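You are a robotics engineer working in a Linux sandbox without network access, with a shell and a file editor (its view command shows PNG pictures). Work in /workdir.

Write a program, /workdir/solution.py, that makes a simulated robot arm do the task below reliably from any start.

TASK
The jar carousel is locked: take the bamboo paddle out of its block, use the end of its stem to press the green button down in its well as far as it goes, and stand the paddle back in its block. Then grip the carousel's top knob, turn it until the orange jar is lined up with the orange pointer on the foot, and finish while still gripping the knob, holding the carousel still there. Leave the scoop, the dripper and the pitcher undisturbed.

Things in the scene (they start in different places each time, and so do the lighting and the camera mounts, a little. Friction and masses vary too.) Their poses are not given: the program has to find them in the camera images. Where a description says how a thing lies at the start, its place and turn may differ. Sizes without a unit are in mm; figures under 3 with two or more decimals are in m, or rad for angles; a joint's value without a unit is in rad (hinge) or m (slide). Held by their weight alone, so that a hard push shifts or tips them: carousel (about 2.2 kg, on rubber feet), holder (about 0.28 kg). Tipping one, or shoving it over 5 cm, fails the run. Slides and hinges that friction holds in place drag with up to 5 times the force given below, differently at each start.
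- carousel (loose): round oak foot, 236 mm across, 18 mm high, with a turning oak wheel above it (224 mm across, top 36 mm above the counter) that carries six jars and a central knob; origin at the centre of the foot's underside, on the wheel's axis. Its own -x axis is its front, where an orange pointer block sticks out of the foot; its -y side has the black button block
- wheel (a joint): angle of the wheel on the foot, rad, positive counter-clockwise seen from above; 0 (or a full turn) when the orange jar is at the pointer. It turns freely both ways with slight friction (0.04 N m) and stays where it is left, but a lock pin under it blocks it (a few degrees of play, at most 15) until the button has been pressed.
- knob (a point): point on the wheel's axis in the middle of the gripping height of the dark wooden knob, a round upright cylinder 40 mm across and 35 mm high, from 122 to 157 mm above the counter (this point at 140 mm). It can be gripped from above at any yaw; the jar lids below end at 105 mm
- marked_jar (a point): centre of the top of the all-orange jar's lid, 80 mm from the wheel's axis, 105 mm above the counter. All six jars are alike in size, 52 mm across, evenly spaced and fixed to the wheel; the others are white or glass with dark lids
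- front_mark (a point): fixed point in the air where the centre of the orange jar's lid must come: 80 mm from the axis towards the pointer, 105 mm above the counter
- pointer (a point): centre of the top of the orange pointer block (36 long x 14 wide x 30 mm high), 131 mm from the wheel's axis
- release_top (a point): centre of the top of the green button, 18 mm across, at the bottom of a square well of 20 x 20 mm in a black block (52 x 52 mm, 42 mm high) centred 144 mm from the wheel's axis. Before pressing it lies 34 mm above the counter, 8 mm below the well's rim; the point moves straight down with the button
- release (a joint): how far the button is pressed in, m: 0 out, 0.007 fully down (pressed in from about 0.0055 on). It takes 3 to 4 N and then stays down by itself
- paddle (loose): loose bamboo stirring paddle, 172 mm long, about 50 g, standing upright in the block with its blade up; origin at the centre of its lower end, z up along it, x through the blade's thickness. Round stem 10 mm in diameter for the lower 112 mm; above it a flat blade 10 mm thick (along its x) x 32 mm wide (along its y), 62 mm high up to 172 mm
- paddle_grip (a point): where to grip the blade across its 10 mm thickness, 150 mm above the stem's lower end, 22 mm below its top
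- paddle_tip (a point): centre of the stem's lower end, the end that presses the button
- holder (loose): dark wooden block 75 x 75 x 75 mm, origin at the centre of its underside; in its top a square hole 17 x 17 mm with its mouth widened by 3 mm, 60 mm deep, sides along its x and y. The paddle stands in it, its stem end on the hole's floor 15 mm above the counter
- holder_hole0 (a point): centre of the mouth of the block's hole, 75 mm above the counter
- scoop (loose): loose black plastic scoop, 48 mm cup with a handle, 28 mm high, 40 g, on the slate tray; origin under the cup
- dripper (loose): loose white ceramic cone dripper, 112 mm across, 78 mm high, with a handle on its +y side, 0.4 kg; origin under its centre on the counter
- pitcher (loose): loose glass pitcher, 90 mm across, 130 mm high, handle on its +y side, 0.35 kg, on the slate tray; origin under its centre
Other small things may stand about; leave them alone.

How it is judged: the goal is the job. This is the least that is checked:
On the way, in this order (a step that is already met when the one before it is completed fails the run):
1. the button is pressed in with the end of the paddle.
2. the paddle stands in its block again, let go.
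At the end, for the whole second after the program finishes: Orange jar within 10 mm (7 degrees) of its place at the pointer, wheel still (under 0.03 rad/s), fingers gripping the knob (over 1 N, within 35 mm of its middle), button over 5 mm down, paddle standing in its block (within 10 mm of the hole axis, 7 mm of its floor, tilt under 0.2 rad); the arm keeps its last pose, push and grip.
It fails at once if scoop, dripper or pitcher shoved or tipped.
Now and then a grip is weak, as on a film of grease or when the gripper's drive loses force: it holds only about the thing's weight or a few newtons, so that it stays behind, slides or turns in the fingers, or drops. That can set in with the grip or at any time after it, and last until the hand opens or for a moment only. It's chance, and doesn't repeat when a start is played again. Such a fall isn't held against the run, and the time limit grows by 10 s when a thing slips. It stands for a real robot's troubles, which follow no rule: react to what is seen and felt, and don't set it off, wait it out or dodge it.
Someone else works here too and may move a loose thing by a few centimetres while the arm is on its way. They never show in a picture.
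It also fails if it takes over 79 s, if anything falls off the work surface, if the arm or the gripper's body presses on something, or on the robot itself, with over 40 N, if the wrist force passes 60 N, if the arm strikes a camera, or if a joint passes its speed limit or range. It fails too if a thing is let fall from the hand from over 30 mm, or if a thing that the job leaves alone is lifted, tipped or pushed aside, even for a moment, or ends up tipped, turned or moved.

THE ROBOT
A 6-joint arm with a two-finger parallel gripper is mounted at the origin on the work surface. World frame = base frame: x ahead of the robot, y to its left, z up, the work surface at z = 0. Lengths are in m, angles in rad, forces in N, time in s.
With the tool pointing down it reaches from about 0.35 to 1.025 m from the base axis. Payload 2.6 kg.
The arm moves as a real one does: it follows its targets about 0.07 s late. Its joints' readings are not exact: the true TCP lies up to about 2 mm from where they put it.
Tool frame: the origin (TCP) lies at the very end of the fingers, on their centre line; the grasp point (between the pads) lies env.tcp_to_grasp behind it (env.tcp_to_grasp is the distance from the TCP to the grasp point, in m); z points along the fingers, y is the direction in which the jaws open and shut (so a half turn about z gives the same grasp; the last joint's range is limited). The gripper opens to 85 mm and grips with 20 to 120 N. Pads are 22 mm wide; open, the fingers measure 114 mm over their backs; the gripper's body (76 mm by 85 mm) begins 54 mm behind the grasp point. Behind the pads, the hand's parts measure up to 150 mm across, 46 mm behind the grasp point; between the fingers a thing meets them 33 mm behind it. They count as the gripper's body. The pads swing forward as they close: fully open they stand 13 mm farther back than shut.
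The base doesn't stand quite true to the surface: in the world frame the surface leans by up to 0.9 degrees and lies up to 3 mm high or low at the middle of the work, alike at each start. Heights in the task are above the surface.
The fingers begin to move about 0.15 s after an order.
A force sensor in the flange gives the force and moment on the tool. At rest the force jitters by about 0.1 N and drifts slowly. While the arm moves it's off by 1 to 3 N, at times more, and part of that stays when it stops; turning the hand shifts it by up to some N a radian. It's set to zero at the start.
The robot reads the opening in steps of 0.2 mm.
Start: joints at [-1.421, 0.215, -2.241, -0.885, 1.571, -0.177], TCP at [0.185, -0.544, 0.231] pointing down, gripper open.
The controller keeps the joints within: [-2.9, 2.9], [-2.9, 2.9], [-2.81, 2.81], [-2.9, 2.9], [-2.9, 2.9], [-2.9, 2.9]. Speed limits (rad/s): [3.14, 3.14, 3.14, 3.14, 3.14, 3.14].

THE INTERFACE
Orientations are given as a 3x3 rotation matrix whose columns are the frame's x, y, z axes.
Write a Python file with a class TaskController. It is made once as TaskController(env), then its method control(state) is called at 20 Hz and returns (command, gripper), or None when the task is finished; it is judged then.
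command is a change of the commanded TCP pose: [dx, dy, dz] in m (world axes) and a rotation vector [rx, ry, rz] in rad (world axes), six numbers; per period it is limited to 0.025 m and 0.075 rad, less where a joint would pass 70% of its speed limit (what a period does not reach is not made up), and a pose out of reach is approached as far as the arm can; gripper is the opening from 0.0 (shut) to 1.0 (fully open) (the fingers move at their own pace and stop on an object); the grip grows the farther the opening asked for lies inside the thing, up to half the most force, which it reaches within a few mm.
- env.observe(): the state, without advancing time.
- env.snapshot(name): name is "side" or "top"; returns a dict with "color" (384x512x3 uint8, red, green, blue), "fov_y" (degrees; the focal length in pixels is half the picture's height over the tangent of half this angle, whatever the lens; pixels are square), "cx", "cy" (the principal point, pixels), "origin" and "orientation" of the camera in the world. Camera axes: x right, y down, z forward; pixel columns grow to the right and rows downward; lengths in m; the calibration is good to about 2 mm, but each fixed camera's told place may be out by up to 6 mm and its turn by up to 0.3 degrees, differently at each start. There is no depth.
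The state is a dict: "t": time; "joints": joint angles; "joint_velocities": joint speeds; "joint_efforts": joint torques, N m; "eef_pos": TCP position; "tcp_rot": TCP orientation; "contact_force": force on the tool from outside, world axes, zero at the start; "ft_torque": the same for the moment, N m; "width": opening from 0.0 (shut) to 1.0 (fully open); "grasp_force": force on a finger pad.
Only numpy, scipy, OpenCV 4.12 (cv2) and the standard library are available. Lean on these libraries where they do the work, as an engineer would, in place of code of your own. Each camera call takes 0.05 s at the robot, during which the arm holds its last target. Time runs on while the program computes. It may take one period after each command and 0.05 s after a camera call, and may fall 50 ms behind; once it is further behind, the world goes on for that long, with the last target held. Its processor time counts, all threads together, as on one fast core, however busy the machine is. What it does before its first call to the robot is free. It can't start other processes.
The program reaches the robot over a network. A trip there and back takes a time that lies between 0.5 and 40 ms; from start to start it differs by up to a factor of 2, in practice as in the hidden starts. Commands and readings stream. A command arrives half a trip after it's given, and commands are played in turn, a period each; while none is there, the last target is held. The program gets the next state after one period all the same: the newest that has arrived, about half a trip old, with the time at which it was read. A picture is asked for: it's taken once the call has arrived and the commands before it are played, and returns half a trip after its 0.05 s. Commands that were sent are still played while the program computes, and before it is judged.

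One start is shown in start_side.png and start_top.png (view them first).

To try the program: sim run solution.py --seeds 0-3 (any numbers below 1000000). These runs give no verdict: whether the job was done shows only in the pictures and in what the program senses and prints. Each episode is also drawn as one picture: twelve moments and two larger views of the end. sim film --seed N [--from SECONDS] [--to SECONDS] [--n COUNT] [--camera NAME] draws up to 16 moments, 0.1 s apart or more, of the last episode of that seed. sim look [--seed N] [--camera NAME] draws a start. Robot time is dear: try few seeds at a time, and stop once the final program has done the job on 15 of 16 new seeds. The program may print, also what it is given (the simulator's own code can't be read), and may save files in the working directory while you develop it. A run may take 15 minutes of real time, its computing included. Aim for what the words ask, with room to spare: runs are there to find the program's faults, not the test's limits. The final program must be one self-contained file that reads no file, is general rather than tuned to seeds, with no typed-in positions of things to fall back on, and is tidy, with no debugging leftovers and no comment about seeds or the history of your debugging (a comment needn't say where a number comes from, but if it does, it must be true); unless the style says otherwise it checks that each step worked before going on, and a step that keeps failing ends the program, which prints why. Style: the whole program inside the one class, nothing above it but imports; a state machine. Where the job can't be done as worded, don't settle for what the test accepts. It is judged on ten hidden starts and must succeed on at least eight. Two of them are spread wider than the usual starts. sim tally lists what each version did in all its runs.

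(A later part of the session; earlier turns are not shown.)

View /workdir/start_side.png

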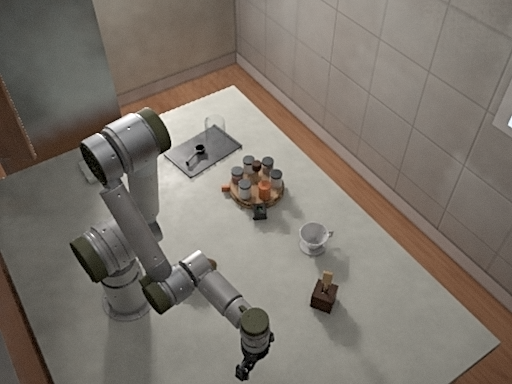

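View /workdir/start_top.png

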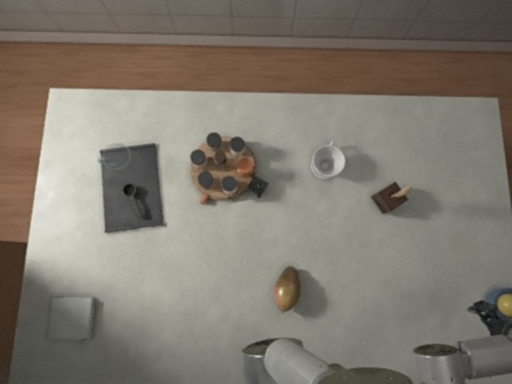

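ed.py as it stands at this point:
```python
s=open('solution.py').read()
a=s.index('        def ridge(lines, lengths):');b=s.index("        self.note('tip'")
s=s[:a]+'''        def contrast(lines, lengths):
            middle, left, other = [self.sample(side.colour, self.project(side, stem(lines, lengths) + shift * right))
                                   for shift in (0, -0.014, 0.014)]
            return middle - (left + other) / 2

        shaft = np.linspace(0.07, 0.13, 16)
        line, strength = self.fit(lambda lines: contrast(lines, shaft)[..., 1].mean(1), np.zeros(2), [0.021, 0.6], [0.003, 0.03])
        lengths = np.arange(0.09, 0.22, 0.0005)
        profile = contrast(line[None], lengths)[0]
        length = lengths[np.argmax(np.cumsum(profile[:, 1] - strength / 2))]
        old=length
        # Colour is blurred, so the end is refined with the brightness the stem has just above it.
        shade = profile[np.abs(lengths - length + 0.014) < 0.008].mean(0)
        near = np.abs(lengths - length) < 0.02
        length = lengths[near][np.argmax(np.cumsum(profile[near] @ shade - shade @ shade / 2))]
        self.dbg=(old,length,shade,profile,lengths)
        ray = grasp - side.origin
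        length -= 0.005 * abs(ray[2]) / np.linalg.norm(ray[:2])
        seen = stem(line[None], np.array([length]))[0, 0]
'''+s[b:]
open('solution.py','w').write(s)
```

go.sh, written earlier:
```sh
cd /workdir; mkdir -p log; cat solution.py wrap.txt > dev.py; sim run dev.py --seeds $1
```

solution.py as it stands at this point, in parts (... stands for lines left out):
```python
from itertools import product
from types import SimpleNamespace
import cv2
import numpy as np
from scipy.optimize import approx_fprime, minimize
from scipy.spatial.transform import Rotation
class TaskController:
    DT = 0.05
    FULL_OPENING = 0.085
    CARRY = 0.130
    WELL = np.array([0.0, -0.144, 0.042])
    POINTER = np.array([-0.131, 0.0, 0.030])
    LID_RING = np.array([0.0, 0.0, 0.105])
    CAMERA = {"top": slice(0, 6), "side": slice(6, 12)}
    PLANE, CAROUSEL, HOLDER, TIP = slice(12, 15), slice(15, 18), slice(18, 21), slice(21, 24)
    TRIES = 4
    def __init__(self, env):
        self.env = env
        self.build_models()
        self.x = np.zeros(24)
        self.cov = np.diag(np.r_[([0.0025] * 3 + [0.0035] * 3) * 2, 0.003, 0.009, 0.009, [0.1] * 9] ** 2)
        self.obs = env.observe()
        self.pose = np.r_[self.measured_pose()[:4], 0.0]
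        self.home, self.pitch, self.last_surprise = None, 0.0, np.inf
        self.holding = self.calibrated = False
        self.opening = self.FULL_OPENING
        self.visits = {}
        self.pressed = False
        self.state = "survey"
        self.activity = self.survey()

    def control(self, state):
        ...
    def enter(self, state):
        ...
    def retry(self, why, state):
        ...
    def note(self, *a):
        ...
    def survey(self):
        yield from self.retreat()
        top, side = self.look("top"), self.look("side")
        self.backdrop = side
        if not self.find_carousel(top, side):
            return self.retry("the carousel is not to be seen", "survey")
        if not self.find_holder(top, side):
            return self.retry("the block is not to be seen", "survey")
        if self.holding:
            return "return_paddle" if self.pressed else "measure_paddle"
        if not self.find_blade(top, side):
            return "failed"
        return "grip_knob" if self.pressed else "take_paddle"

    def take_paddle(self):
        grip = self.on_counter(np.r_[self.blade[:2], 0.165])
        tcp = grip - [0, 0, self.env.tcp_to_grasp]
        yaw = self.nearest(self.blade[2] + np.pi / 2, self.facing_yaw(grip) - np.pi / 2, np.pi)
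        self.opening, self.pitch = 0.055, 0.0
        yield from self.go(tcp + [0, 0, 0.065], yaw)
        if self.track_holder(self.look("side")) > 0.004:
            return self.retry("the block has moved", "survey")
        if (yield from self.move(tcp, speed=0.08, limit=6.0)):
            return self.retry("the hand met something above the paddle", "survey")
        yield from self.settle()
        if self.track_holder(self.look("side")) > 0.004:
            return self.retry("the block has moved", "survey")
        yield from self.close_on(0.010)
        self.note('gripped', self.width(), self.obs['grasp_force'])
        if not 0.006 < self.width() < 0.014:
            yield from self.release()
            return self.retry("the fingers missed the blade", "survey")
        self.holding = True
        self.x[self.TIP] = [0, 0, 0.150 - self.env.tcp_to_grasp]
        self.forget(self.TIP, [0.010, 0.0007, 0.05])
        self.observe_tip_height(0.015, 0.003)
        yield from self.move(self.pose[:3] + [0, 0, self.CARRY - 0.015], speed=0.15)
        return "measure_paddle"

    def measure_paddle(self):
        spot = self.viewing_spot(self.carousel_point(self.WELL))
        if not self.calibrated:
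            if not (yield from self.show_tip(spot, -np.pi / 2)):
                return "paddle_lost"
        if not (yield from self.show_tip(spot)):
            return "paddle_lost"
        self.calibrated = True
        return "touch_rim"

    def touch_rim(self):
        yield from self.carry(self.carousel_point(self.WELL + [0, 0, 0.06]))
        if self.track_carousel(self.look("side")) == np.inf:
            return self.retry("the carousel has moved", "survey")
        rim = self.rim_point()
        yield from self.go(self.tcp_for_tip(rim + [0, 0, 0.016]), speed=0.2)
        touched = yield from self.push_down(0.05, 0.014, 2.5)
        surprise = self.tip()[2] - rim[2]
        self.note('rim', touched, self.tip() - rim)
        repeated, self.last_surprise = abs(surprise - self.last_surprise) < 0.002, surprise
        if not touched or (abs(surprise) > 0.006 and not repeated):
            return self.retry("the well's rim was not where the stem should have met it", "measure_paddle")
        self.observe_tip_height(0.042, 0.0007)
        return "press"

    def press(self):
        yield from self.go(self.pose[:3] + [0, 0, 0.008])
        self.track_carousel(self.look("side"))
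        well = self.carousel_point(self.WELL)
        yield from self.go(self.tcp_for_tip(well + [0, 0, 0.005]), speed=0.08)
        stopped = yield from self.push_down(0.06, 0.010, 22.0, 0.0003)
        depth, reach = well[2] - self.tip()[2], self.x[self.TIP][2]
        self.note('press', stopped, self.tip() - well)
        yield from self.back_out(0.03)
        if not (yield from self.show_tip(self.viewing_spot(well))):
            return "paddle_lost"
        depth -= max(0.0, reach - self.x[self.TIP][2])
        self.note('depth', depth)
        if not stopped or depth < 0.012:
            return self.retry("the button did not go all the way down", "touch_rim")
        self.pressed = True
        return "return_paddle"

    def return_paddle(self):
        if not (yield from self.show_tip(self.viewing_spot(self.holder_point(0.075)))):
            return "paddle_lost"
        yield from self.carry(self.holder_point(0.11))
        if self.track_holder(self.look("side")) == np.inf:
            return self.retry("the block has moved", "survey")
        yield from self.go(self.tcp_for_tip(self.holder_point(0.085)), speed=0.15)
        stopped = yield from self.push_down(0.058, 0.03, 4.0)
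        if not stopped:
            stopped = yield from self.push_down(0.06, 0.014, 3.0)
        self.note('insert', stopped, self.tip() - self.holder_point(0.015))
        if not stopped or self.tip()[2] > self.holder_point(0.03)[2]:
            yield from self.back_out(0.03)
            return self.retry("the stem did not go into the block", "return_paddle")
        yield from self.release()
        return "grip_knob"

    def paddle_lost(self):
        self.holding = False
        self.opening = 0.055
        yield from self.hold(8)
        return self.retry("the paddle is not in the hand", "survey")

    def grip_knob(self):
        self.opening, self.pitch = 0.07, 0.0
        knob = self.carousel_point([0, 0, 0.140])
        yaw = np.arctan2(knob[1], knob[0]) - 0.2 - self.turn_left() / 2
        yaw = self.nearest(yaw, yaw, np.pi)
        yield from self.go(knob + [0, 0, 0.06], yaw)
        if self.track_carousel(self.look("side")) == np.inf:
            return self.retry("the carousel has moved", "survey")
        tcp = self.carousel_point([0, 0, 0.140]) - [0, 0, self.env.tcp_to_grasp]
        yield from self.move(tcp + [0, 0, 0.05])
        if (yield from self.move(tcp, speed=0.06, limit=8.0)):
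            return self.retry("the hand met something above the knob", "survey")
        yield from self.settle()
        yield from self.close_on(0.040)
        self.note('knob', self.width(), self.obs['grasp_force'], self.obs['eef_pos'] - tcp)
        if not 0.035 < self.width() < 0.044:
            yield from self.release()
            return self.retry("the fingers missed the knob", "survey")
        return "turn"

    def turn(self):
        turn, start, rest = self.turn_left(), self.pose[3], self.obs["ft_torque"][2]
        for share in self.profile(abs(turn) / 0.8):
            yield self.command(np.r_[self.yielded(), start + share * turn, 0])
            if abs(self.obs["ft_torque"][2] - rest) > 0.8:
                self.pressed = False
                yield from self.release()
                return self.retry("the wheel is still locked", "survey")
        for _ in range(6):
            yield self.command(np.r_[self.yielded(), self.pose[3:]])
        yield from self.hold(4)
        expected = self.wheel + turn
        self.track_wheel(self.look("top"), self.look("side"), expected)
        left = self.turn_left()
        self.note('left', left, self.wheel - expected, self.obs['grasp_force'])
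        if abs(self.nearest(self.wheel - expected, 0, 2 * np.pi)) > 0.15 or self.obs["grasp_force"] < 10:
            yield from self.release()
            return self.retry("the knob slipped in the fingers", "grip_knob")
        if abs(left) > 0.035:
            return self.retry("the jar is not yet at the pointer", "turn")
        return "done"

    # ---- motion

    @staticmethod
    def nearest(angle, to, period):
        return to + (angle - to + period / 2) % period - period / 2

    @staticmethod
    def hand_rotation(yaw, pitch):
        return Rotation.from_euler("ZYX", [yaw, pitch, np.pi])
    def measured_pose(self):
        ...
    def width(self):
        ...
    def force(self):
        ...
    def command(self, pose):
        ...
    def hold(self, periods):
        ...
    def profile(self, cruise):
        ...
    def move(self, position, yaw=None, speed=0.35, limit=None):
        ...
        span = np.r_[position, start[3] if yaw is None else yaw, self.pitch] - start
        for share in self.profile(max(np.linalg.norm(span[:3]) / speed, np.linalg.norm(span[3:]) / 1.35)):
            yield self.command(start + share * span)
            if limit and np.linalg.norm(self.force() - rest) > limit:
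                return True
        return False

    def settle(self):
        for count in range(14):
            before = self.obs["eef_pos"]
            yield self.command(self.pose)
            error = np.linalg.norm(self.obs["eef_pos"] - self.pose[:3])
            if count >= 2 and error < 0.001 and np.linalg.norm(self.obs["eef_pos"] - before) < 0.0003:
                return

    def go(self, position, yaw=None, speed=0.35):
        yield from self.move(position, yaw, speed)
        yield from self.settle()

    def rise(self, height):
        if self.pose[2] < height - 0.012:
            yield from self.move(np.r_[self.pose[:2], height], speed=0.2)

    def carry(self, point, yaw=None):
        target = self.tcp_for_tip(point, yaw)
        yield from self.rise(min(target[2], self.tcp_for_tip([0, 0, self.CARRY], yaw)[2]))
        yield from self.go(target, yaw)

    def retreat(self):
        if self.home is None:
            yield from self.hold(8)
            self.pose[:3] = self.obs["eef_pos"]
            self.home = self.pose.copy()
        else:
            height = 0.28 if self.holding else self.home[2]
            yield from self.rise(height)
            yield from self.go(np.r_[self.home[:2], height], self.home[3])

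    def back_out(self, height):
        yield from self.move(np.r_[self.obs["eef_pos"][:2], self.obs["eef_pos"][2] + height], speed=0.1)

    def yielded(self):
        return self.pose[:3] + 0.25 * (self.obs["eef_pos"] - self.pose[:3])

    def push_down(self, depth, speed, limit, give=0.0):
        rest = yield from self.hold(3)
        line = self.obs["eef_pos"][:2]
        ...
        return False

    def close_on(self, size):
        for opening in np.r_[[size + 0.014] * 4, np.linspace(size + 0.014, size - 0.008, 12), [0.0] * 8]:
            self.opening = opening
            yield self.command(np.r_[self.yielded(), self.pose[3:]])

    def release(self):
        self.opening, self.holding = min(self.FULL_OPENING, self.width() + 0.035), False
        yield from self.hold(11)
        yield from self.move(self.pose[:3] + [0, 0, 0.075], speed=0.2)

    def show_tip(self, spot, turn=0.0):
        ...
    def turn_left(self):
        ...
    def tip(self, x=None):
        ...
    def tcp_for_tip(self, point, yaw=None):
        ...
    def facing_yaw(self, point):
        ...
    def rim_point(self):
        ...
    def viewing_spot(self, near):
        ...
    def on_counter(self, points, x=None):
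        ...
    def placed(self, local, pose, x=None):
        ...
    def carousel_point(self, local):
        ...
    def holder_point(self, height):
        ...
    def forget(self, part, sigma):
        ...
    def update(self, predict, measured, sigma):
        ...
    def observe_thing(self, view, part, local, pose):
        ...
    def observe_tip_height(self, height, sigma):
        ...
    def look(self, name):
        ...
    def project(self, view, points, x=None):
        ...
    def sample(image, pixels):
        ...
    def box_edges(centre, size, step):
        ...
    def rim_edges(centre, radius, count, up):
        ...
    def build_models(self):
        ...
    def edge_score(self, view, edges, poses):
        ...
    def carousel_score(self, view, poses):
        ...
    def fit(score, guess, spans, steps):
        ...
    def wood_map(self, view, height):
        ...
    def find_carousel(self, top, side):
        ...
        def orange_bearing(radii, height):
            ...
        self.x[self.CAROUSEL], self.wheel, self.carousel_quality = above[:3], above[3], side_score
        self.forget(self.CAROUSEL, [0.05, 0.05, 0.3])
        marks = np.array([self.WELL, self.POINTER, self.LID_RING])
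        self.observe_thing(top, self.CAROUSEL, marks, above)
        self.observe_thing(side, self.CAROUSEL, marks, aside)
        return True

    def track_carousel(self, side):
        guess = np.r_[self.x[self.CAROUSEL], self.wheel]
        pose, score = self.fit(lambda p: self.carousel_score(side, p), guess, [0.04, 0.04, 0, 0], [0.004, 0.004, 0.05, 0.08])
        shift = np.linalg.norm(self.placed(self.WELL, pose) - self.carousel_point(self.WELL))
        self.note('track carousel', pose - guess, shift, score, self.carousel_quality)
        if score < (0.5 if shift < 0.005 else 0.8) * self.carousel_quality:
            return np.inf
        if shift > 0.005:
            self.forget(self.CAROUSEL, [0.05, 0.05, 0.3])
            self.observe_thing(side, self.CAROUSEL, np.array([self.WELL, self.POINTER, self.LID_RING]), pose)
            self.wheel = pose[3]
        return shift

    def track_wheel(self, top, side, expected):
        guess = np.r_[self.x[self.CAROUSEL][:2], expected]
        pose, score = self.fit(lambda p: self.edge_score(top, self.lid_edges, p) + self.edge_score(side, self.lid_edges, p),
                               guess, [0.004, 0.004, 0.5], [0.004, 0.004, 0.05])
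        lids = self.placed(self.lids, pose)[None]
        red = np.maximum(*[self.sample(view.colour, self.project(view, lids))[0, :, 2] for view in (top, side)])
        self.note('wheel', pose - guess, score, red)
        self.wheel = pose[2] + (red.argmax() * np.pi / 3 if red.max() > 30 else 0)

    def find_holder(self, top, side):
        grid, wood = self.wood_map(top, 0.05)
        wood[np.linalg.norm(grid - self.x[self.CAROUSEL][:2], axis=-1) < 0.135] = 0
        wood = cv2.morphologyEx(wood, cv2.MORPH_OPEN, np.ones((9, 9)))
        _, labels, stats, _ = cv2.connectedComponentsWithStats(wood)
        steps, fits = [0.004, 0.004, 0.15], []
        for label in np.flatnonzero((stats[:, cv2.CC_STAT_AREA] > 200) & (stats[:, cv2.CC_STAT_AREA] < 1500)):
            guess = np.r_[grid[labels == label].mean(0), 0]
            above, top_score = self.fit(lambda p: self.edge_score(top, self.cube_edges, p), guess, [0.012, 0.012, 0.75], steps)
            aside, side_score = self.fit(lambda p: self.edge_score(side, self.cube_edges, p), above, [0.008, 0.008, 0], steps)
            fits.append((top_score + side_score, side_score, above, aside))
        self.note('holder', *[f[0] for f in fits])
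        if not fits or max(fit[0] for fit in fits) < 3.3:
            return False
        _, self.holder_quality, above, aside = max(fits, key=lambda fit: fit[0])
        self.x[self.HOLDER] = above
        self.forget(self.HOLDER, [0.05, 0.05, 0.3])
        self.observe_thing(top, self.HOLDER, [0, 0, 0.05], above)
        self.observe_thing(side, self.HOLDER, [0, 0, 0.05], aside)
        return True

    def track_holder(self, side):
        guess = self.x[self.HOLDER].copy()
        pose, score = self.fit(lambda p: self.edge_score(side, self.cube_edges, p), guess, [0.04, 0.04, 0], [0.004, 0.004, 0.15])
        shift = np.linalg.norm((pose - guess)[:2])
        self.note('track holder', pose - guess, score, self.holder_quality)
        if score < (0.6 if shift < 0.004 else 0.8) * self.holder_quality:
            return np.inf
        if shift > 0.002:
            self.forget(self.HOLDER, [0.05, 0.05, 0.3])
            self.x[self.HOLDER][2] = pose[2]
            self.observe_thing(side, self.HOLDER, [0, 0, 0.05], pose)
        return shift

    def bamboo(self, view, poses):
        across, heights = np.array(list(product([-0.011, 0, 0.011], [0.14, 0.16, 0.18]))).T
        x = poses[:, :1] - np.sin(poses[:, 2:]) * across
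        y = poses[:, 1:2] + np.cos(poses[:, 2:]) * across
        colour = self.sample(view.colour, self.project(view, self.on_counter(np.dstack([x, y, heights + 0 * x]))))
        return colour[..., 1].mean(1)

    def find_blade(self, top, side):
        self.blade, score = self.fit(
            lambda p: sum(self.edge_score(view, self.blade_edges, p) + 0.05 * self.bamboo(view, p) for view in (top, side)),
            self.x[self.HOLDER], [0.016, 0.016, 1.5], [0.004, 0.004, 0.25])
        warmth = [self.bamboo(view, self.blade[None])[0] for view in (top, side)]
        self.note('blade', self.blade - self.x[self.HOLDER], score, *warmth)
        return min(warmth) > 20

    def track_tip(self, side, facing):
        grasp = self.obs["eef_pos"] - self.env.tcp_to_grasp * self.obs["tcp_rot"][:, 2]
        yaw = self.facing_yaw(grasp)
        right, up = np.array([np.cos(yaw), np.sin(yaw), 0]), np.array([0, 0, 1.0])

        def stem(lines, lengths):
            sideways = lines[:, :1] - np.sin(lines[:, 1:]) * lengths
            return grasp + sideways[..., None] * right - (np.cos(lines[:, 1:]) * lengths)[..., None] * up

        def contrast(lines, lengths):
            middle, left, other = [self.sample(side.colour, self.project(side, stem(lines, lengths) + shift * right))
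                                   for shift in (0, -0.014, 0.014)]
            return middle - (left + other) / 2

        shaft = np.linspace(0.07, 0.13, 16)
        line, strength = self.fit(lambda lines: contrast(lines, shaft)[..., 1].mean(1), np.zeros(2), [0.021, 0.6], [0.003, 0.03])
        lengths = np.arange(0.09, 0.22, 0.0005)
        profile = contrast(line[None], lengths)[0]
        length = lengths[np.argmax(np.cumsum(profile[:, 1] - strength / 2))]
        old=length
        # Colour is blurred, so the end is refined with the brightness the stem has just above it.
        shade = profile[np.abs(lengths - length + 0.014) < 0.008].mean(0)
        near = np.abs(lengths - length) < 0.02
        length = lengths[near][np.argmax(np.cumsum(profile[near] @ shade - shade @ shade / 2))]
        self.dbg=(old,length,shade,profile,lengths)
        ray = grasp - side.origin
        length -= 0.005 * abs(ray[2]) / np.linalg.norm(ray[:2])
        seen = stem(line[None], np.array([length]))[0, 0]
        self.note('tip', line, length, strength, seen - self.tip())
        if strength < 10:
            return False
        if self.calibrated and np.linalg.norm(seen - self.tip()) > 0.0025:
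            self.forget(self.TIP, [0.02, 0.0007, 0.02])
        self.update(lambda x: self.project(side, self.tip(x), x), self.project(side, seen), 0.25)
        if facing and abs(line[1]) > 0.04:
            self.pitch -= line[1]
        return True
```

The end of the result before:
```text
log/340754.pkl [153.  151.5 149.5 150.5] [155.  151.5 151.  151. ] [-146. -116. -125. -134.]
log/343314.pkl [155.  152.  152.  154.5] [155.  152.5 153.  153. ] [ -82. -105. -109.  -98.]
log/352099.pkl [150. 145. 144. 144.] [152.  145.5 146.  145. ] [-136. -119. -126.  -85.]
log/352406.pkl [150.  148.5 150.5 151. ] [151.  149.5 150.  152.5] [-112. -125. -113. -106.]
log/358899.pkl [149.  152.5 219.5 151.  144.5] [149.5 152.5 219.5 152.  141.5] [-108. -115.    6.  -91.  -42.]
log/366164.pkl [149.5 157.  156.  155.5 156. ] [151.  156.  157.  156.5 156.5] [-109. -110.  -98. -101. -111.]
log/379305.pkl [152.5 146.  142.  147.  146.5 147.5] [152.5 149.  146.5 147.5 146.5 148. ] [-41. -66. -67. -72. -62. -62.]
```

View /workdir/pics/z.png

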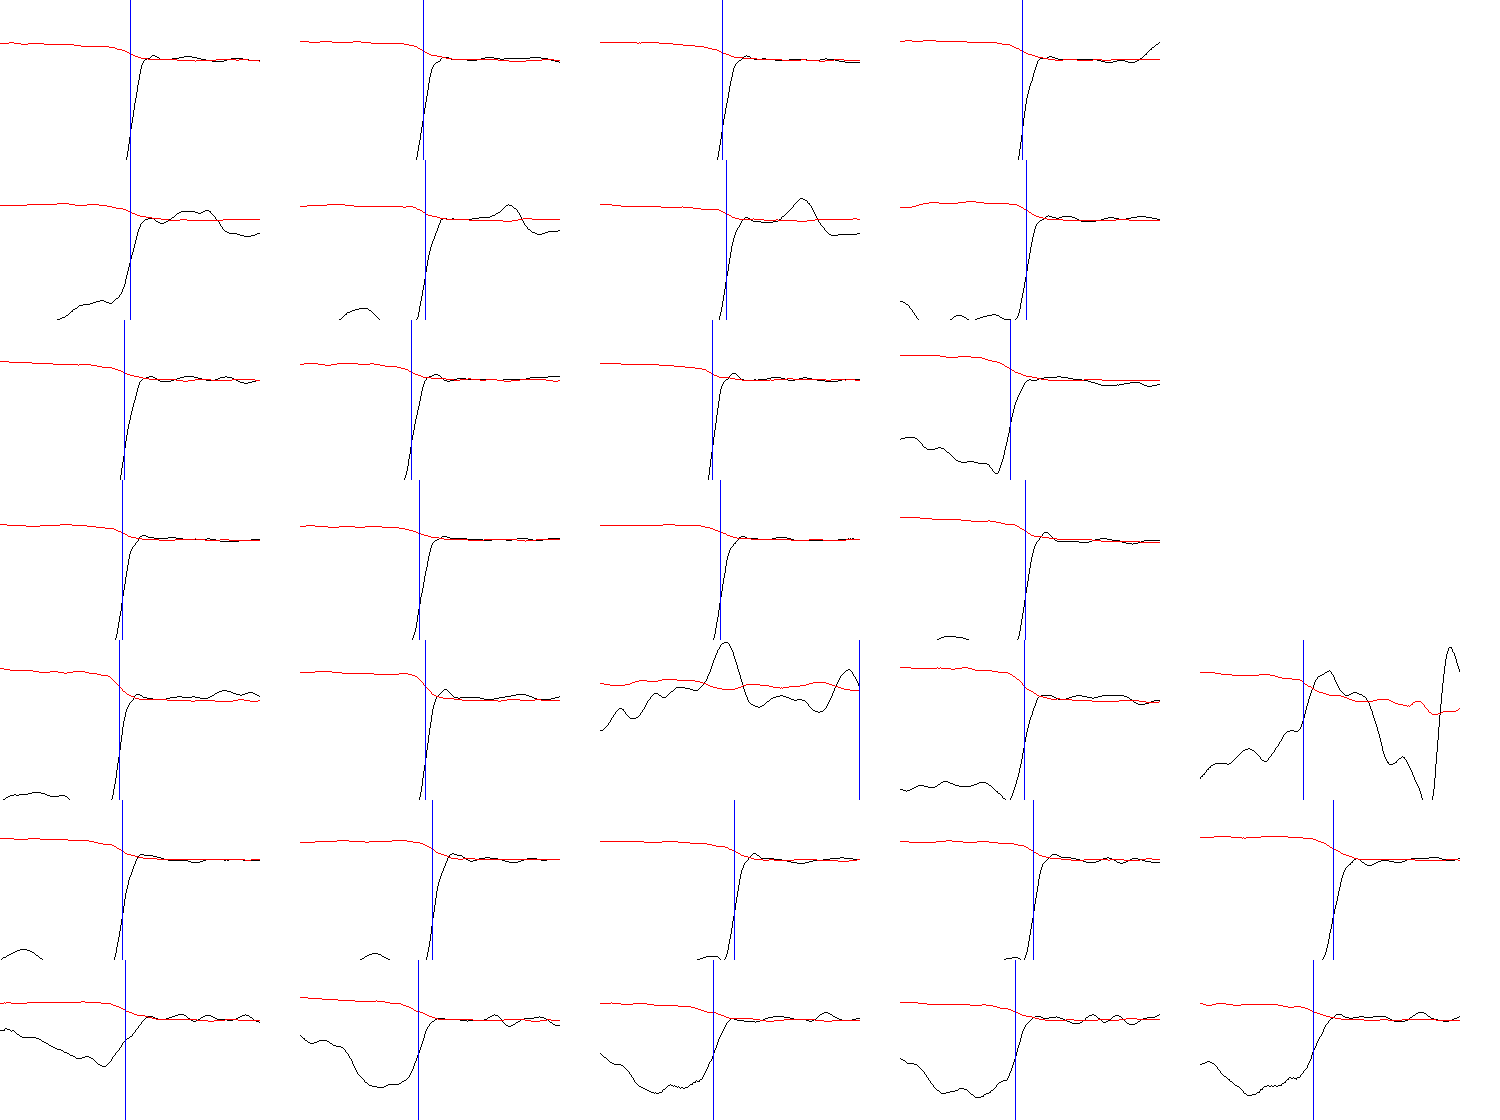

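```bash
cd /workdir; cat > ed.py <<'E'
s=open('solution.py').read()
def rep(a,b,new):
    global s
    i=s.index(a);j=s.index(b,i);s=s[:i]+new+s[j:]
s=s.replace("        old=length\n","").replace("        self.dbg=(old,length,shade,profile,lengths)\n","")
rep('    def press(self):','    def paddle_lost','''    def press(self):
        yield from self.go(self.pose[:3] + [0, 0, 0.008])
        if self.track_carousel(self.look("side")) > 0:
            return self.retry("the carousel has moved", "touch_rim")
        well = self.carousel_point(self.WELL)
        if not (yield from self.find_opening(well, 0.005)):
            return self.retry("the stem did not go into the well", "measure_paddle")
        stopped = yield from self.push_down(0.06, 0.010, lambda: 10.0 if well[2] - self.tip()[2] > 0.014 else 25.0)
        depth, reach = well[2] - self.tip()[2], self.x[self.TIP][2]
        self.note('press', stopped, self.tip() - well)
        yield from self.back_out(0.03)
        if not (yield from self.show_tip(self.viewing_spot(self.holder_point(0.075)))):
            return "paddle_lost"
        depth -= max(0.0, reach - self.x[self.TIP][2])
        self.note('depth', depth)
        if not stopped or depth < 0.012:
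            return self.retry("the button did not go all the way down", "touch_rim")
        self.pressed = True
        return "return_paddle"

    def return_paddle(self):
        yield from self.carry(self.holder_point(0.10))
        if self.track_holder(self.look("side")) == np.inf:
            return self.retry("the block has moved", "survey")
        mouth = self.holder_point(0.075)
        if not (yield from self.find_opening(mouth, 0.010)):
            return self.retry("the stem did not go into the block", "measure_paddle")
        stopped = yield from self.push_down(0.042, 0.04, lambda: 5.0)
        if not stopped:
            stopped = yield from self.push_down(0.06, 0.014, lambda: 3.0)
        self.note('insert', stopped, self.tip() - self.holder_point(0.015))
        if not stopped or self.tip()[2] > self.holder_point(0.03)[2]:
            yield from self.back_out(mouth[2] - self.tip()[2] + 0.02)
            return self.retry("the stem stuck in the block", "measure_paddle")
        yield from self.release()
        return "grip_knob"

''')
s=s.replace('''        spot = self.viewing_spot(self.carousel_point(self.WELL))
        if not self.calibrated:''','''        spot = self.viewing_spot(self.holder_point(0.075) if self.pressed else self.carousel_point(self.WELL))
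        if not self.calibrated:''').replace('''        self.calibrated = True
        return "touch_rim"''','''        self.calibrated = True
        return "return_paddle" if self.pressed else "touch_rim"''').replace('''return "return_paddle" if self.pressed else "measure_paddle"''','''return "measure_paddle"''')
s=s.replace("self.push_down(0.05, 0.014, 2.5)","self.push_down(0.05, 0.014, lambda: 2.5)")
rep('    def grip_knob','    # ---- motion','''    def grip_knob(self):
        self.opening, self.pitch = self.FULL_OPENING, 0.0
        knob, turn = self.carousel_point([0, 0, 0.140]), self.turn_left()
        middle, slack = np.arctan2(knob[1], knob[0]) - 0.15 - turn / 2, 2.2 - abs(turn) / 2
        yield from self.go(knob + [0, 0, 0.07], np.clip(self.pose[3], middle - slack, middle + slack))
        side = self.look("side")
        if not self.find_blade(side):
            return self.retry("the paddle is not seen in its block", "survey")
        for height in (0.17, 0.140 - self.env.tcp_to_grasp):
            if self.track_carousel(side) == np.inf:
                return self.retry("the carousel has moved", "survey")
            if (yield from self.move(self.carousel_point([0, 0, height]), speed=0.08, limit=7.0)):
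                return self.retry("the hand met something above the knob", "survey")
            yield from self.settle()
            side = self.look("side")
        if self.track_carousel(side) > 0:
            return self.retry("the carousel has moved", "survey")
        tcp = self.pose[:3].copy()
        yield from self.close_on(0.040)
        self.note('knob', self.width(), self.obs['grasp_force'], self.obs['eef_pos'] - tcp)
        if not 0.035 < self.width() < 0.044:
            yield from self.release()
            return self.retry("the fingers missed the knob", "survey")
        return "turn"

    def turn(self):
        turn, start, rest = self.turn_left(), self.pose[3], self.obs["ft_torque"][2]
        for share in np.r_[self.profile(abs(turn) / 0.8), np.ones(5)]:
            yield self.command(np.r_[self.yielded(2.5), start + share * turn, 0])
            if abs(self.obs["ft_torque"][2] - rest) > 0.8:
                self.pressed = False
                yield from self.release()
                return self.retry("the wheel is still locked", "survey")
        yield from self.hold(5)
        expected = self.wheel + turn
        self.track_wheel(self.look("top"), self.look("side"), expected)
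        yield from self.hold(1)
        self.note('left', self.turn_left(), self.wheel - expected, self.obs['grasp_force'], self.force() - self.force_bias(), self.pose[:3] - self.carousel_point([0, 0, 0.1213]))
        if abs(self.nearest(self.wheel - expected, 0, 2 * np.pi)) > 0.15 or self.obs["grasp_force"] < 10:
            yield from self.release()
            return self.retry("the knob slipped in the fingers", "grip_knob")
        if abs(self.turn_left()) > 0.035:
            return self.retry("the jar is not yet at the pointer", "turn")
        return "done"

''')
rep('    def settle','    def rise','''    def settle(self):
        for count in range(14):
            yield self.command(self.pose)
            if count >= 2 and np.linalg.norm(self.obs["eef_pos"] - self.pose[:3]) < 0.0007:
                return True
        return False

    def go(self, position, yaw=None, speed=0.35):
        yield from self.move(position, yaw, speed)
        if not (yield from self.settle()):
            self.note('resync', self.obs["eef_pos"] - self.pose[:3])
            self.pose[:3] = self.obs["eef_pos"]
            yield from self.move(position, yaw, speed)
            yield from self.hold(4)
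        if self.pitch == 0:
            self.rests.append([self.pose[3], *self.force()[:2]])

''')
s=s.replace('''            yield from self.hold(8)
            self.pose[:3] = self.obs["eef_pos"]
            self.home''','''            self.home''')
rep('    def yielded','    def release','''    def force_bias(self):
        yaw, fx, fy = np.array(self.rests).T
        (turning, _), *_ = np.linalg.lstsq(np.c_[np.exp(1j * yaw), np.ones(len(yaw))], fx + 1j * fy, rcond=0.05)
        shift = turning * (np.exp(1j * self.pose[3]) - np.exp(1j * self.grip_yaw))
        return self.grip_rest + [shift.real, shift.imag, 0]

    def yielded(self, deadband):
        load = self.force() - self.force_bias()
        return self.pose[:3] + np.clip(4e-5 * (load - np.clip(load, -deadband, deadband)), -6e-4, 6e-4)

    def push_down(self, depth, speed, limit):
        rest = yield from self.hold(3)
        for step in np.r_[np.full(round(depth / speed / self.DT), speed * self.DT), np.zeros(2)]:
            yield self.command(self.pose - [0, 0, step, 0, 0])
            if (self.force() - rest)[2] > limit():
                return True
        return False

    def find_opening(self, mouth, depth):
        yaw = self.facing_yaw(mouth)
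        for right, away in [(0, 0), (0, 1), (0, -1), (1, 0), (-1, 0)]:
            offset = Rotation.from_euler("z", yaw).apply([0.005 * right, 0.005 * away, 0.006])
            yield from self.go(self.tcp_for_tip(mouth + offset), speed=0.08)
            if not (yield from self.push_down(0.006 + depth, 0.014, lambda: 2.5)):
                return True
            self.note('blocked', right, away, self.tip() - mouth)
            yield from self.go(self.tcp_for_tip(mouth + offset))
        return False

    def close_on(self, size):
        self.opening = size + 0.014
        self.grip_rest, self.grip_yaw = (yield from self.hold(5)), self.pose[3]
        for opening in np.r_[np.linspace(size + 0.014, size - 0.008, 12), np.zeros(8)]:
            self.opening = opening
            yield self.command(np.r_[self.yielded(1.0), self.pose[3:]])

''')
s=s.replace("        self.visits = {}\n","        self.visits = {}\n        self.rests = [[self.pose[3], 0.0, 0.0]]\n")
rep('    def track_carousel','    def find_holder','''    def track_carousel(self, side):
        guess = np.r_[self.x[self.CAROUSEL], self.wheel]
        here = self.carousel_score(side, guess[None])[0]
        pose, score = self.fit(lambda p: self.carousel_score(side, p), guess, [0.04, 0.04, 0, 0], [0.004, 0.004, 0.05, 0.08])
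        self.note('track carousel', pose - guess, here, score, self.carousel_quality)
        if here > max(0.7 * score, 0.35 * self.carousel_quality):
            return 0.0
        if score < 0.7 * self.carousel_quality:
            return np.inf
        self.forget(self.CAROUSEL, [0.05, 0.05, 0.3])
        self.observe_thing(side, self.CAROUSEL, np.array([self.WELL, self.POINTER, self.LID_RING]), pose)
        self.wheel = pose[3]
        return np.linalg.norm((pose - guess)[:2])

    def track_wheel(self, top, side, expected):
        guess = np.r_[self.x[self.CAROUSEL], expected]
        pose, score = self.fit(lambda p: self.carousel_score(top, p) + self.carousel_score(side, p),
                               guess, [0.004, 0.004, 0.05, 0.5], [0.004, 0.004, 0.05, 0.05])
        lids = self.placed(self.lids, pose[[0, 1, 3]])[None]
        red = np.maximum(*[self.sample(view.colour, self.project(view, lids))[0, :, 2] for view in (top, side)])
        self.note('wheel', pose - guess, score, red.round())
        self.x[self.CAROUSEL] = pose[:3]
        self.wheel = pose[3] + (red.argmax() * np.pi / 3 if red.max() > 30 else 0)

''')
s=s.replace("def find_blade(self, top, side):","def find_blade(self, *views):").replace("self.bamboo(view, p) for view in (top, side))","self.bamboo(view, p) for view in views)").replace("[0] for view in (top, side)]\n        self.note('blade'","[0] for view in views]\n        self.note('blade'").replace("min(warmth) > 20","min(warmth) > 14")
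s=s.replace("        if shift > 0.002:\n","        if shift > 0.001:\n")
s=s.replace("self.observe_tip_height(0.015, 0.003)","self.observe_tip_height(0.015, 0.002)")
open('solution.py','w').write(s)
w=open('wrap.txt').read()
w+='''    def back_out(s, h):
        if s.state == 'press' and os.path.exists('/workdir/PROBE'):
            well = s.carousel_point(s.WELL)
            yield from s.go(s.tcp_for_tip(well + [0, 0, -0.007]))
            c, out = s.pose[:3].copy(), []
            for a in (0, np.pi, np.pi/2, -np.pi/2):
                a += s.x[17]; d = np.array([np.cos(a), np.sin(a), 0])
                rest = yield from s.hold(4)
                for _ in range(40):
                    yield s.command(s.pose + np.r_[d * .0004, 0, 0])
                    if (s.force() - rest) @ d < -1.5: break
                out.append((s.tip() - well) @ d)
                yield from s.move(c); yield from s.hold(4)
            e = Rotation.from_euler('z', s.x[17] - s.facing_yaw(well)).apply([(out[0]-out[1])/2, (out[2]-out[3])/2, 0])
            s.note('PROBE walls', np.array(out)*1e3, 'true well is right/away by', e[:2]*1e3)
        yield from super().back_out(h)
'''
open('wrap.txt','w').write(w)
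E
python ed.py; touch PROBE; bash go.sh 6-10 | grep -v -E "drawn|-> "
```

```text
seed 6: ran (63.45 s, 0.26 s of it while the program computed)
  peaks (forces smoothed over 0.04 s; joint_speed as a share of its limit): {'wrist_N': 20.7, 'joint_speed': 0.57}
  printed:
    0.0 carousel [ 0.5028  0.1548 -0.2519  2.3293] [ 0.0102  0.0038  0.0131 -0.0054] 2.4292 2.9214
    0.0 holder 1.2659 6.5242
    0.0 blade [-0.0001 -0.0006 -0.4743] 8.0792 32.686 46.4266
    2.7 resync [ 0.0002 -0.0011  0.0013]
    3.1 track holder [-0.0003  0.0001 -0.0222] 3.5615 3.5659
    4.5 track holder [-0.0002  0.0002 -0.0285] 3.3383 3.5659
    5.8 gripped 0.0093 58.4768
    8.5 resync [-0.0001  0.0009 -0.0001]
    8.9 tip [-0.0006  0.0058] 0.1474 18.4985 [-0.0012  0.0008  0.0025]
    11.1 resync [ 0.0001 -0.0009  0.0001]
    11.5 tip [0.0064 0.0204] 0.1434 21.5389 [ 0.0042 -0.0029  0.0064]
    12.8 track carousel [-0.0007  0.0001  0.0147  0.0003] 2.1864 2.2063 2.9214
    15.0 rim True [ 0.0007 -0.0002  0.0043]
    15.7 track carousel [-0.0007  0.0011  0.007   0.0032] 1.9643 2.0057 2.9214
    18.8 press True [ 0.0012 -0.0002 -0.0144]
    25.4 PROBE walls [2.9928 8.341  9.3473 1.5905] true well is right/away by [-3.5885  3.0521]
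    27.8 tip [ 0.003  -0.0161] 0.1476 23.7446 [ 0.0017 -0.0012  0.0038]
    27.8 depth 0.0107
    27.8 s: the button did not go all the way down; going to touch_rim
    29.1 track carousel [-0.0004 -0.0013  0.0016 -0.0067] 2.1704 2.1825 2.9214
    31.5 rim True [ 0.0006 -0.0002  0.0043]
    32.2 track carousel [-0.0004  0.0006  0.0143  0.0003] 1.8443 1.8738 2.9214
    35.3 press True [ 0.0019 -0.0004 -0.0145]
    41.8 PROBE walls [ 5.3171  5.8483 10.0401  0.6829] true well is right/away by [-1.4703  4.4495]
    44.2 tip [0.0057 0.0104] 0.1511 24.4521 [-0.0013  0.0005  0.0006]
    44.2 depth 0.0145
    45.5 track holder [-0.0003  0.0005 -0.022 ] 3.7053 3.5659
    49.9 insert True [-0.     -0.0001 -0.0021]
    53.3 resync [-0.0004  0.0006 -0.0001]
    53.7 blade [ 0.001  -0.0035  0.2673] 5.1027 33.8118
    53.7 track carousel [-0.0005 -0.0005  0.0088 -0.0059] 2.7393 2.7684 2.9214
    55.4 track carousel [-0.0004 -0.0008  0.009  -0.01  ] 2.5079 2.5466 2.9214
    56.5 track carousel [-0.0007  0.0002  0.0114  0.006 ] 2.4156 2.4427 2.9214
    57.9 knob 0.0386 60.9167 [-0.0009  0.0015  0.0005]
    61.9 wheel [-0.0002 -0.0029 -0.01   -0.0269] 4.3322 [66.  0.  1.  1. -0.  0.]
    62.1 left 0.0168 -0.0269 63.6108 [-7.1348 -3.3904 17.5297] [ 0.0032  0.0106 -0.0001]
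    log 379305 plane [ 0.0018  0.0028 -0.0023] cams [ 0.      0.002  -0.0001  0.0004 -0.0036 -0.0021 -0.0028 -0.0014  0.0011 -0.0035 -0.004  -0.0003]
seed 7: ran (46.53 s, 0.34 s of it while the program computed)
  peaks (forces smoothed over 0.04 s; joint_speed as a share of its limit): {'wrist_N': 12.38, 'joint_speed': 0.42}
  printed:
    0.0 carousel [0.633  0.1516 0.027  1.3635] [-0.0052  0.0036  0.0023  0.0046] 2.6589 2.6318
    0.0 holder 1.316 2.024 6.5943
    0.0 blade [ 0.0012 -0.0001 -0.2341] 7.5337 37.0471 26.7121
    2.5 resync [ 0.0001 -0.0013  0.0012]
    2.9 track holder [-0.0001  0.0006 -0.0452] 3.907 3.7409
    4.3 track holder [-0.0002  0.0004 -0.0453] 4.0802 3.7409
    5.6 gripped 0.0093 58.3483
    8.8 resync [0.0001 0.0008 0.0004]
    9.2 tip [-0.0029  0.0079] 0.1485 19.3849 [-0.003   0.0026  0.0012]
    11.4 resync [-0.0002 -0.0006 -0.0006]
    11.8 tip [ 0.0037 -0.009 ] 0.144 18.4847 [ 0.0046 -0.0037  0.0057]
    12.9 track carousel [ 0.0021  0.0017 -0.0125 -0.0108] 1.9256 1.9796 2.6318
    15.1 rim True [ 0.0005 -0.0001  0.0013]
    15.8 track carousel [ 0.0001  0.001  -0.0068  0.0116] 1.7505 1.7801 2.6318
    19.0 press True [ 0.0013 -0.0002 -0.0146]
    25.6 PROBE walls [6.8018 4.1873 8.271  2.571 ] true well is right/away by [-0.7156  3.0528]
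    28.7 resync [ 0.0003 -0.0005  0.001 ]
    29.1 tip [0.0061 0.0081] 0.1474 20.6004 [ 0.0011 -0.0004  0.0012]
    29.1 depth 0.0146
    30.4 resync [-0.0002  0.0006 -0.0014]
    30.8 track holder [-0.0004  0.0005 -0.0405] 4.0019 3.7409
    35.5 insert True [ 0.0004 -0.0003  0.0001]
    39.0 blade [0.0048 0.0154 1.0303] 4.9741 29.5763
    39.0 track carousel [-0.0003 -0.0002 -0.0023 -0.0005] 2.4644 2.4686 2.6318
    40.1 track carousel [-0.0002 -0.0001  0.0001  0.0061] 2.3191 2.3246 2.6318
    41.2 track carousel [ 0.      0.0001 -0.0013 -0.0023] 2.2757 2.2775 2.6318
    42.6 knob 0.0386 59.3448 [0.0013 0.0019 0.002 ]
    45.1 wheel [-0.0019 -0.0019  0.0018 -0.0038] 3.9718 [64.  0.  0.  0.  3. -1.]
    45.2 left 0.0055 -0.0038 61.0257 [ 2.9169 -5.0501 -8.7607] [0.0047 0.0071 0.0043]
    log 339652 plane [ 0.0004 -0.0004 -0.0054] cams [-0.0009  0.0014  0.0007 -0.0012 -0.0023 -0.0006 -0.001   0.0023  0.0004  0.0004 -0.0032  0.0001]
seed 8: ran (45.86 s, 0.23 s of it while the program computed)
  peaks (forces smoothed over 0.04 s; joint_speed as a share of its limit): {'wrist_N': 12.68, 'joint_speed': 0.42}; upsets: ['carousel was moved 16 mm at 38.2 s']
  printed:
    0.0 carousel [0.5784 0.1681 0.3756 2.3166] [-0.0047 -0.0092  0.0021  0.0028] 2.7606 2.7752
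    0.0 holder 1.9252 6.0872
    0.0 blade [-0.0001 -0.0026 -0.0132] 6.7284 37.2944 27.4576
    2.5 resync [-0.0001 -0.0015  0.0012]
    3.0 track holder [ 0.0002  0.0005 -0.0318] 3.5205 3.4406
    4.3 track holder [-0.      0.0002 -0.0297] 3.4164 3.4406
    5.6 gripped 0.0093 58.3523
    8.8 resync [ 0.0002  0.0013 -0.    ]
    9.2 tip [0.0018 0.0177] 0.1482 21.827 [-0.0006  0.0005  0.0018]
    11.5 resync [ 0.0001 -0.0009  0.    ]
    11.9 tip [-0.0023  0.0103] 0.1522 20.0452 [-0.0022  0.0016 -0.0023]
    12.8 track carousel [-0.0007  0.      0.0132  0.01  ] 2.1128 2.1355 2.7752
    15.0 rim True [ 0.0002 -0.      0.0018]
    15.8 track carousel [-0.0004 -0.0002  0.0094  0.0043] 1.8829 1.8966 2.7752
    18.9 press True [ 0.0012 -0.0001 -0.0147]
    25.6 PROBE walls [9.2788 1.6069 9.0524 1.8869] true well is right/away by [-0.8261  5.1835]
    28.8 tip [-0.0021 -0.0004] 0.1519 23.9454 [ 0.0011 -0.0011 -0.0001]
    28.8 depth 0.0141
    29.8 track holder [-0.0004  0.0006 -0.0241] 3.6494 3.4406
    34.2 insert True [ 0.0003 -0.0001 -0.0011]
    37.6 blade [ 0.0037 -0.0035  1.2267] 4.0575 30.2208
    37.6 track carousel [-0.0002 -0.0003  0.0115  0.0043] 2.6728 2.701 2.7752
    38.6 track carousel [0.0084 0.0128 0.0066 0.0093] 1.0539 2.2021 2.7752
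    39.8 track carousel [ 0.001  -0.0001 -0.0056 -0.0033] 2.173 2.1898 2.7752
    41.1 knob 0.0386 60.2359 [0.0006 0.0042 0.0015]
    44.4 wheel [-0.0003 -0.0012 -0.0031 -0.0066] 4.2836 [56. -0. -2.  1.  1. -0.]
    44.5 left 0.0036 -0.0066 62.1867 [-3.595   1.4007  8.3379] [ 0.0029  0.0062 -0.0003]
    log 372027 plane [ 0.0005  0.002  -0.0035] cams [-0.      0.0004  0.0004  0.0001 -0.0012 -0.0016  0.0022  0.0001  0.001   0.0006  0.0016  0.0009]
seed 9: ran (46.72 s, 0.33 s of it while the program computed)
  peaks (forces smoothed over 0.04 s; joint_speed as a share of its limit): {'wrist_N': 20.7, 'joint_speed': 0.44}; upsets: ['carousel was moved 22 mm at 39.5 s']
  printed:
    0.0 carousel [0.6052 0.0786 0.0073 1.5577] [-0.0142  0.0079  0.     -0.0093] 2.6964 2.4339
    0.0 holder 1.3387 2.1121 5.8998
    0.0 blade [ 0.0029  0.0011 -0.3722] 6.5368 33.567 25.6723
    2.8 resync [-0.0001 -0.0015  0.0011]
    3.2 track holder [-0.0003 -0.0001  0.0159] 3.3025 3.3097
    4.5 track holder [-0.0004 -0.0003  0.0114] 3.343 3.3097
    5.8 gripped 0.0093 58.3299
    8.5 resync [0.0004 0.0008 0.0003]
    8.9 tip [-0.0028  0.0068] 0.1524 19.1237 [-0.003   0.0025 -0.0025]
    11.2 resync [-0.0004 -0.0009 -0.0018]
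    11.6 tip [ 0.0071 -0.0211] 0.1384 16.9503 [ 0.0063 -0.0052  0.0117]
    12.9 resync [0.0006 0.0007 0.0027]
    13.3 track carousel [-0.0004  0.0001  0.003  -0.0031] 2.2633 2.2729 2.4339
    14.7 resync [-0.0003 -0.0003 -0.002 ]
    16.5 rim True [ 0.0003 -0.0005  0.0006]
    17.1 track carousel [-0.0003  0.0001 -0.01   -0.005 ] 2.1292 2.1406 2.4339
    18.5 resync [0.0003 0.0001 0.0012]
    21.2 press True [ 0.0014 -0.0004 -0.0148]
    22.2 resync [-0.0004 -0.0002 -0.0006]
    28.4 PROBE walls [5.5913 5.3805 6.0209 5.1743] true well is right/away by [-0.1694  0.4019]
    30.9 tip [ 0.0103 -0.0012] 0.1468 19.9907 [ 0.0004 -0.0004  0.0009]
    30.9 depth 0.0148
    32.0 track holder [-0.0015 -0.0003 -0.0008] 3.2637 3.3097
    36.2 insert True [ 0.0007 -0.0005  0.0008]
    38.8 blade [-0.0133 -0.0029  1.2652] 2.7825 27.1945
    38.8 track carousel [ 0.0003  0.      0.0021 -0.0098] 2.4377 2.4561 2.4339
    39.9 track carousel [-0.0193 -0.0108  0.0024 -0.0178] 0.4418 2.3546 2.4339
    41.2 track carousel [ 0.0001 -0.0002 -0.003   0.0008] 2.4135 2.4193 2.4339
    42.5 knob 0.0386 59.8716 [0.001  0.0011 0.0009]
    45.2 wheel [-0.0004  0.002  -0.0059  0.0156] 4.1221 [46. -0. -0. -1.  2. -1.]
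    45.4 left -0.0215 0.0156 62.1677 [ -0.2618  -1.9505 -17.7539] [0.0033 0.0017 0.0035]
    log 352055 plane [ 0.0004  0.0008 -0.0015] cams [-0.0022  0.002   0.0006 -0.0038 -0.0028  0.0001 -0.0017  0.0044  0.0001  0.0028 -0.0039 -0.0007]
seed 10: ran (70.49 s, 0.57 s of it while the program computed)
  peaks (forces smoothed over 0.04 s; joint_speed as a share of its limit): {'wrist_N': 20.81, 'joint_speed': 0.47}
  printed:
    0.0 carousel [ 0.6501  0.118  -0.2872  1.4384] [-0.0077  0.0095 -0.0049 -0.0032] 2.3766 2.143
    0.0 holder 1.5722 2.0033 5.4566
    0.0 blade [0.0028 0.0004 0.0848] 6.436 36.3461 23.0715
    2.5 resync [-0.0001 -0.0016  0.0012]
    2.9 track holder [ 0.0006 -0.0003 -0.0432] 3.6149 3.2724
    4.3 track holder [ 0.0004 -0.0003 -0.0427] 3.648 3.2724
    5.6 gripped 0.0093 58.3378
    8.7 resync [ 0.0004  0.0007 -0.    ]
    9.1 tip [-0.0045  0.0198] 0.1539 17.1771 [-0.0057  0.0049 -0.004 ]
    11.4 resync [-0.0004 -0.0012 -0.0004]
    11.8 tip [ 0.0082 -0.0018] 0.1399 16.3293 [ 0.0049 -0.0038  0.0102]
    13.2 resync [0.0009 0.0014 0.0019]
    13.6 track carousel [-0.      0.0005 -0.0023 -0.0002] 1.9376 1.9415 2.143
    14.9 resync [-0.0006 -0.0007 -0.0026]
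    16.7 rim True [0.0004 0.0001 0.0009]
    17.4 track carousel [-0.0003  0.0004 -0.0286 -0.0085] 1.2598 1.2912 2.143
    18.7 resync [0.0003 0.0003 0.0014]
    21.5 press True [ 0.0013 -0.0004 -0.0148]
    28.3 PROBE walls [6.5292 4.5539 6.9393 4.0385] true well is right/away by [0.4604 1.6933]
    31.6 resync [-0.0006 -0.0006 -0.0003]
    32.0 tip [ 0.009  -0.0033] 0.1437 21.7019 [ 0.0002 -0.0001  0.0041]
    32.0 depth 0.0108
    32.0 s: the button did not go all the way down; going to touch_rim
    34.2 resync [ 0.0004  0.0014 -0.    ]
    34.6 track carousel [-0.0001  0.0008 -0.0012  0.0024] 1.9349 1.9481 2.143
    35.9 resync [ 0.0001 -0.0011 -0.0008]
    37.5 rim True [0.0003 0.0002 0.0042]
    38.1 track carousel [-0.0007 -0.0031 -0.0085  0.004 ] 1.2887 1.3141 2.143
    39.5 resync [0.0001 0.0003 0.0011]
    42.3 press True [ 0.0021 -0.0008 -0.0146]
    49.3 PROBE walls [7.4792 3.7666 7.9709 3.2642] true well is right/away by [0.9868 2.8303]
    52.6 resync [-0.0007 -0.0007 -0.0003]
    53.0 tip [0.0096 0.0014] 0.1462 22.5842 [-0.0004 -0.0001  0.0019]
    53.0 depth 0.0146
    54.4 resync [0.0007 0.0005 0.    ]
    54.8 track holder [-0.0019  0.0012 -0.0309] 3.5209 3.2724
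    59.0 insert True [ 0.0002 -0.0001  0.0008]
    62.3 blade [ 0.0052 -0.0036  1.4759] 3.6813 24.0137
    62.3 track carousel [-0.0002  0.0008 -0.0005 -0.0009] 2.1112 2.1203 2.143
    63.4 track carousel [-0.0002 -0.001  -0.0045 -0.0068] 2.022 2.0453 2.143
    64.6 track carousel [-0.0002 -0.0003 -0.0005 -0.0107] 1.9585 1.9766 2.143
    65.9 knob 0.0386 59.4132 [0.0007 0.0026 0.0011]
    68.9 wheel [-0.0005 -0.001  -0.0027  0.0011] 3.778 [57. -1. -1. -1.  1. -2.]
    69.2 left -0.0039 0.0011 62.1548 [  0.5384  -0.9378 -18.0437] [0.0034 0.0029 0.0042]
    log 378616 plane [-0.0002 -0.0004 -0.0012] cams [-0.0004  0.0023 -0.0005 -0.0003 -0.0036  0.0003 -0.0022  0.0051  0.001   0.0011 -0.0061  0.    ]
5 run
```

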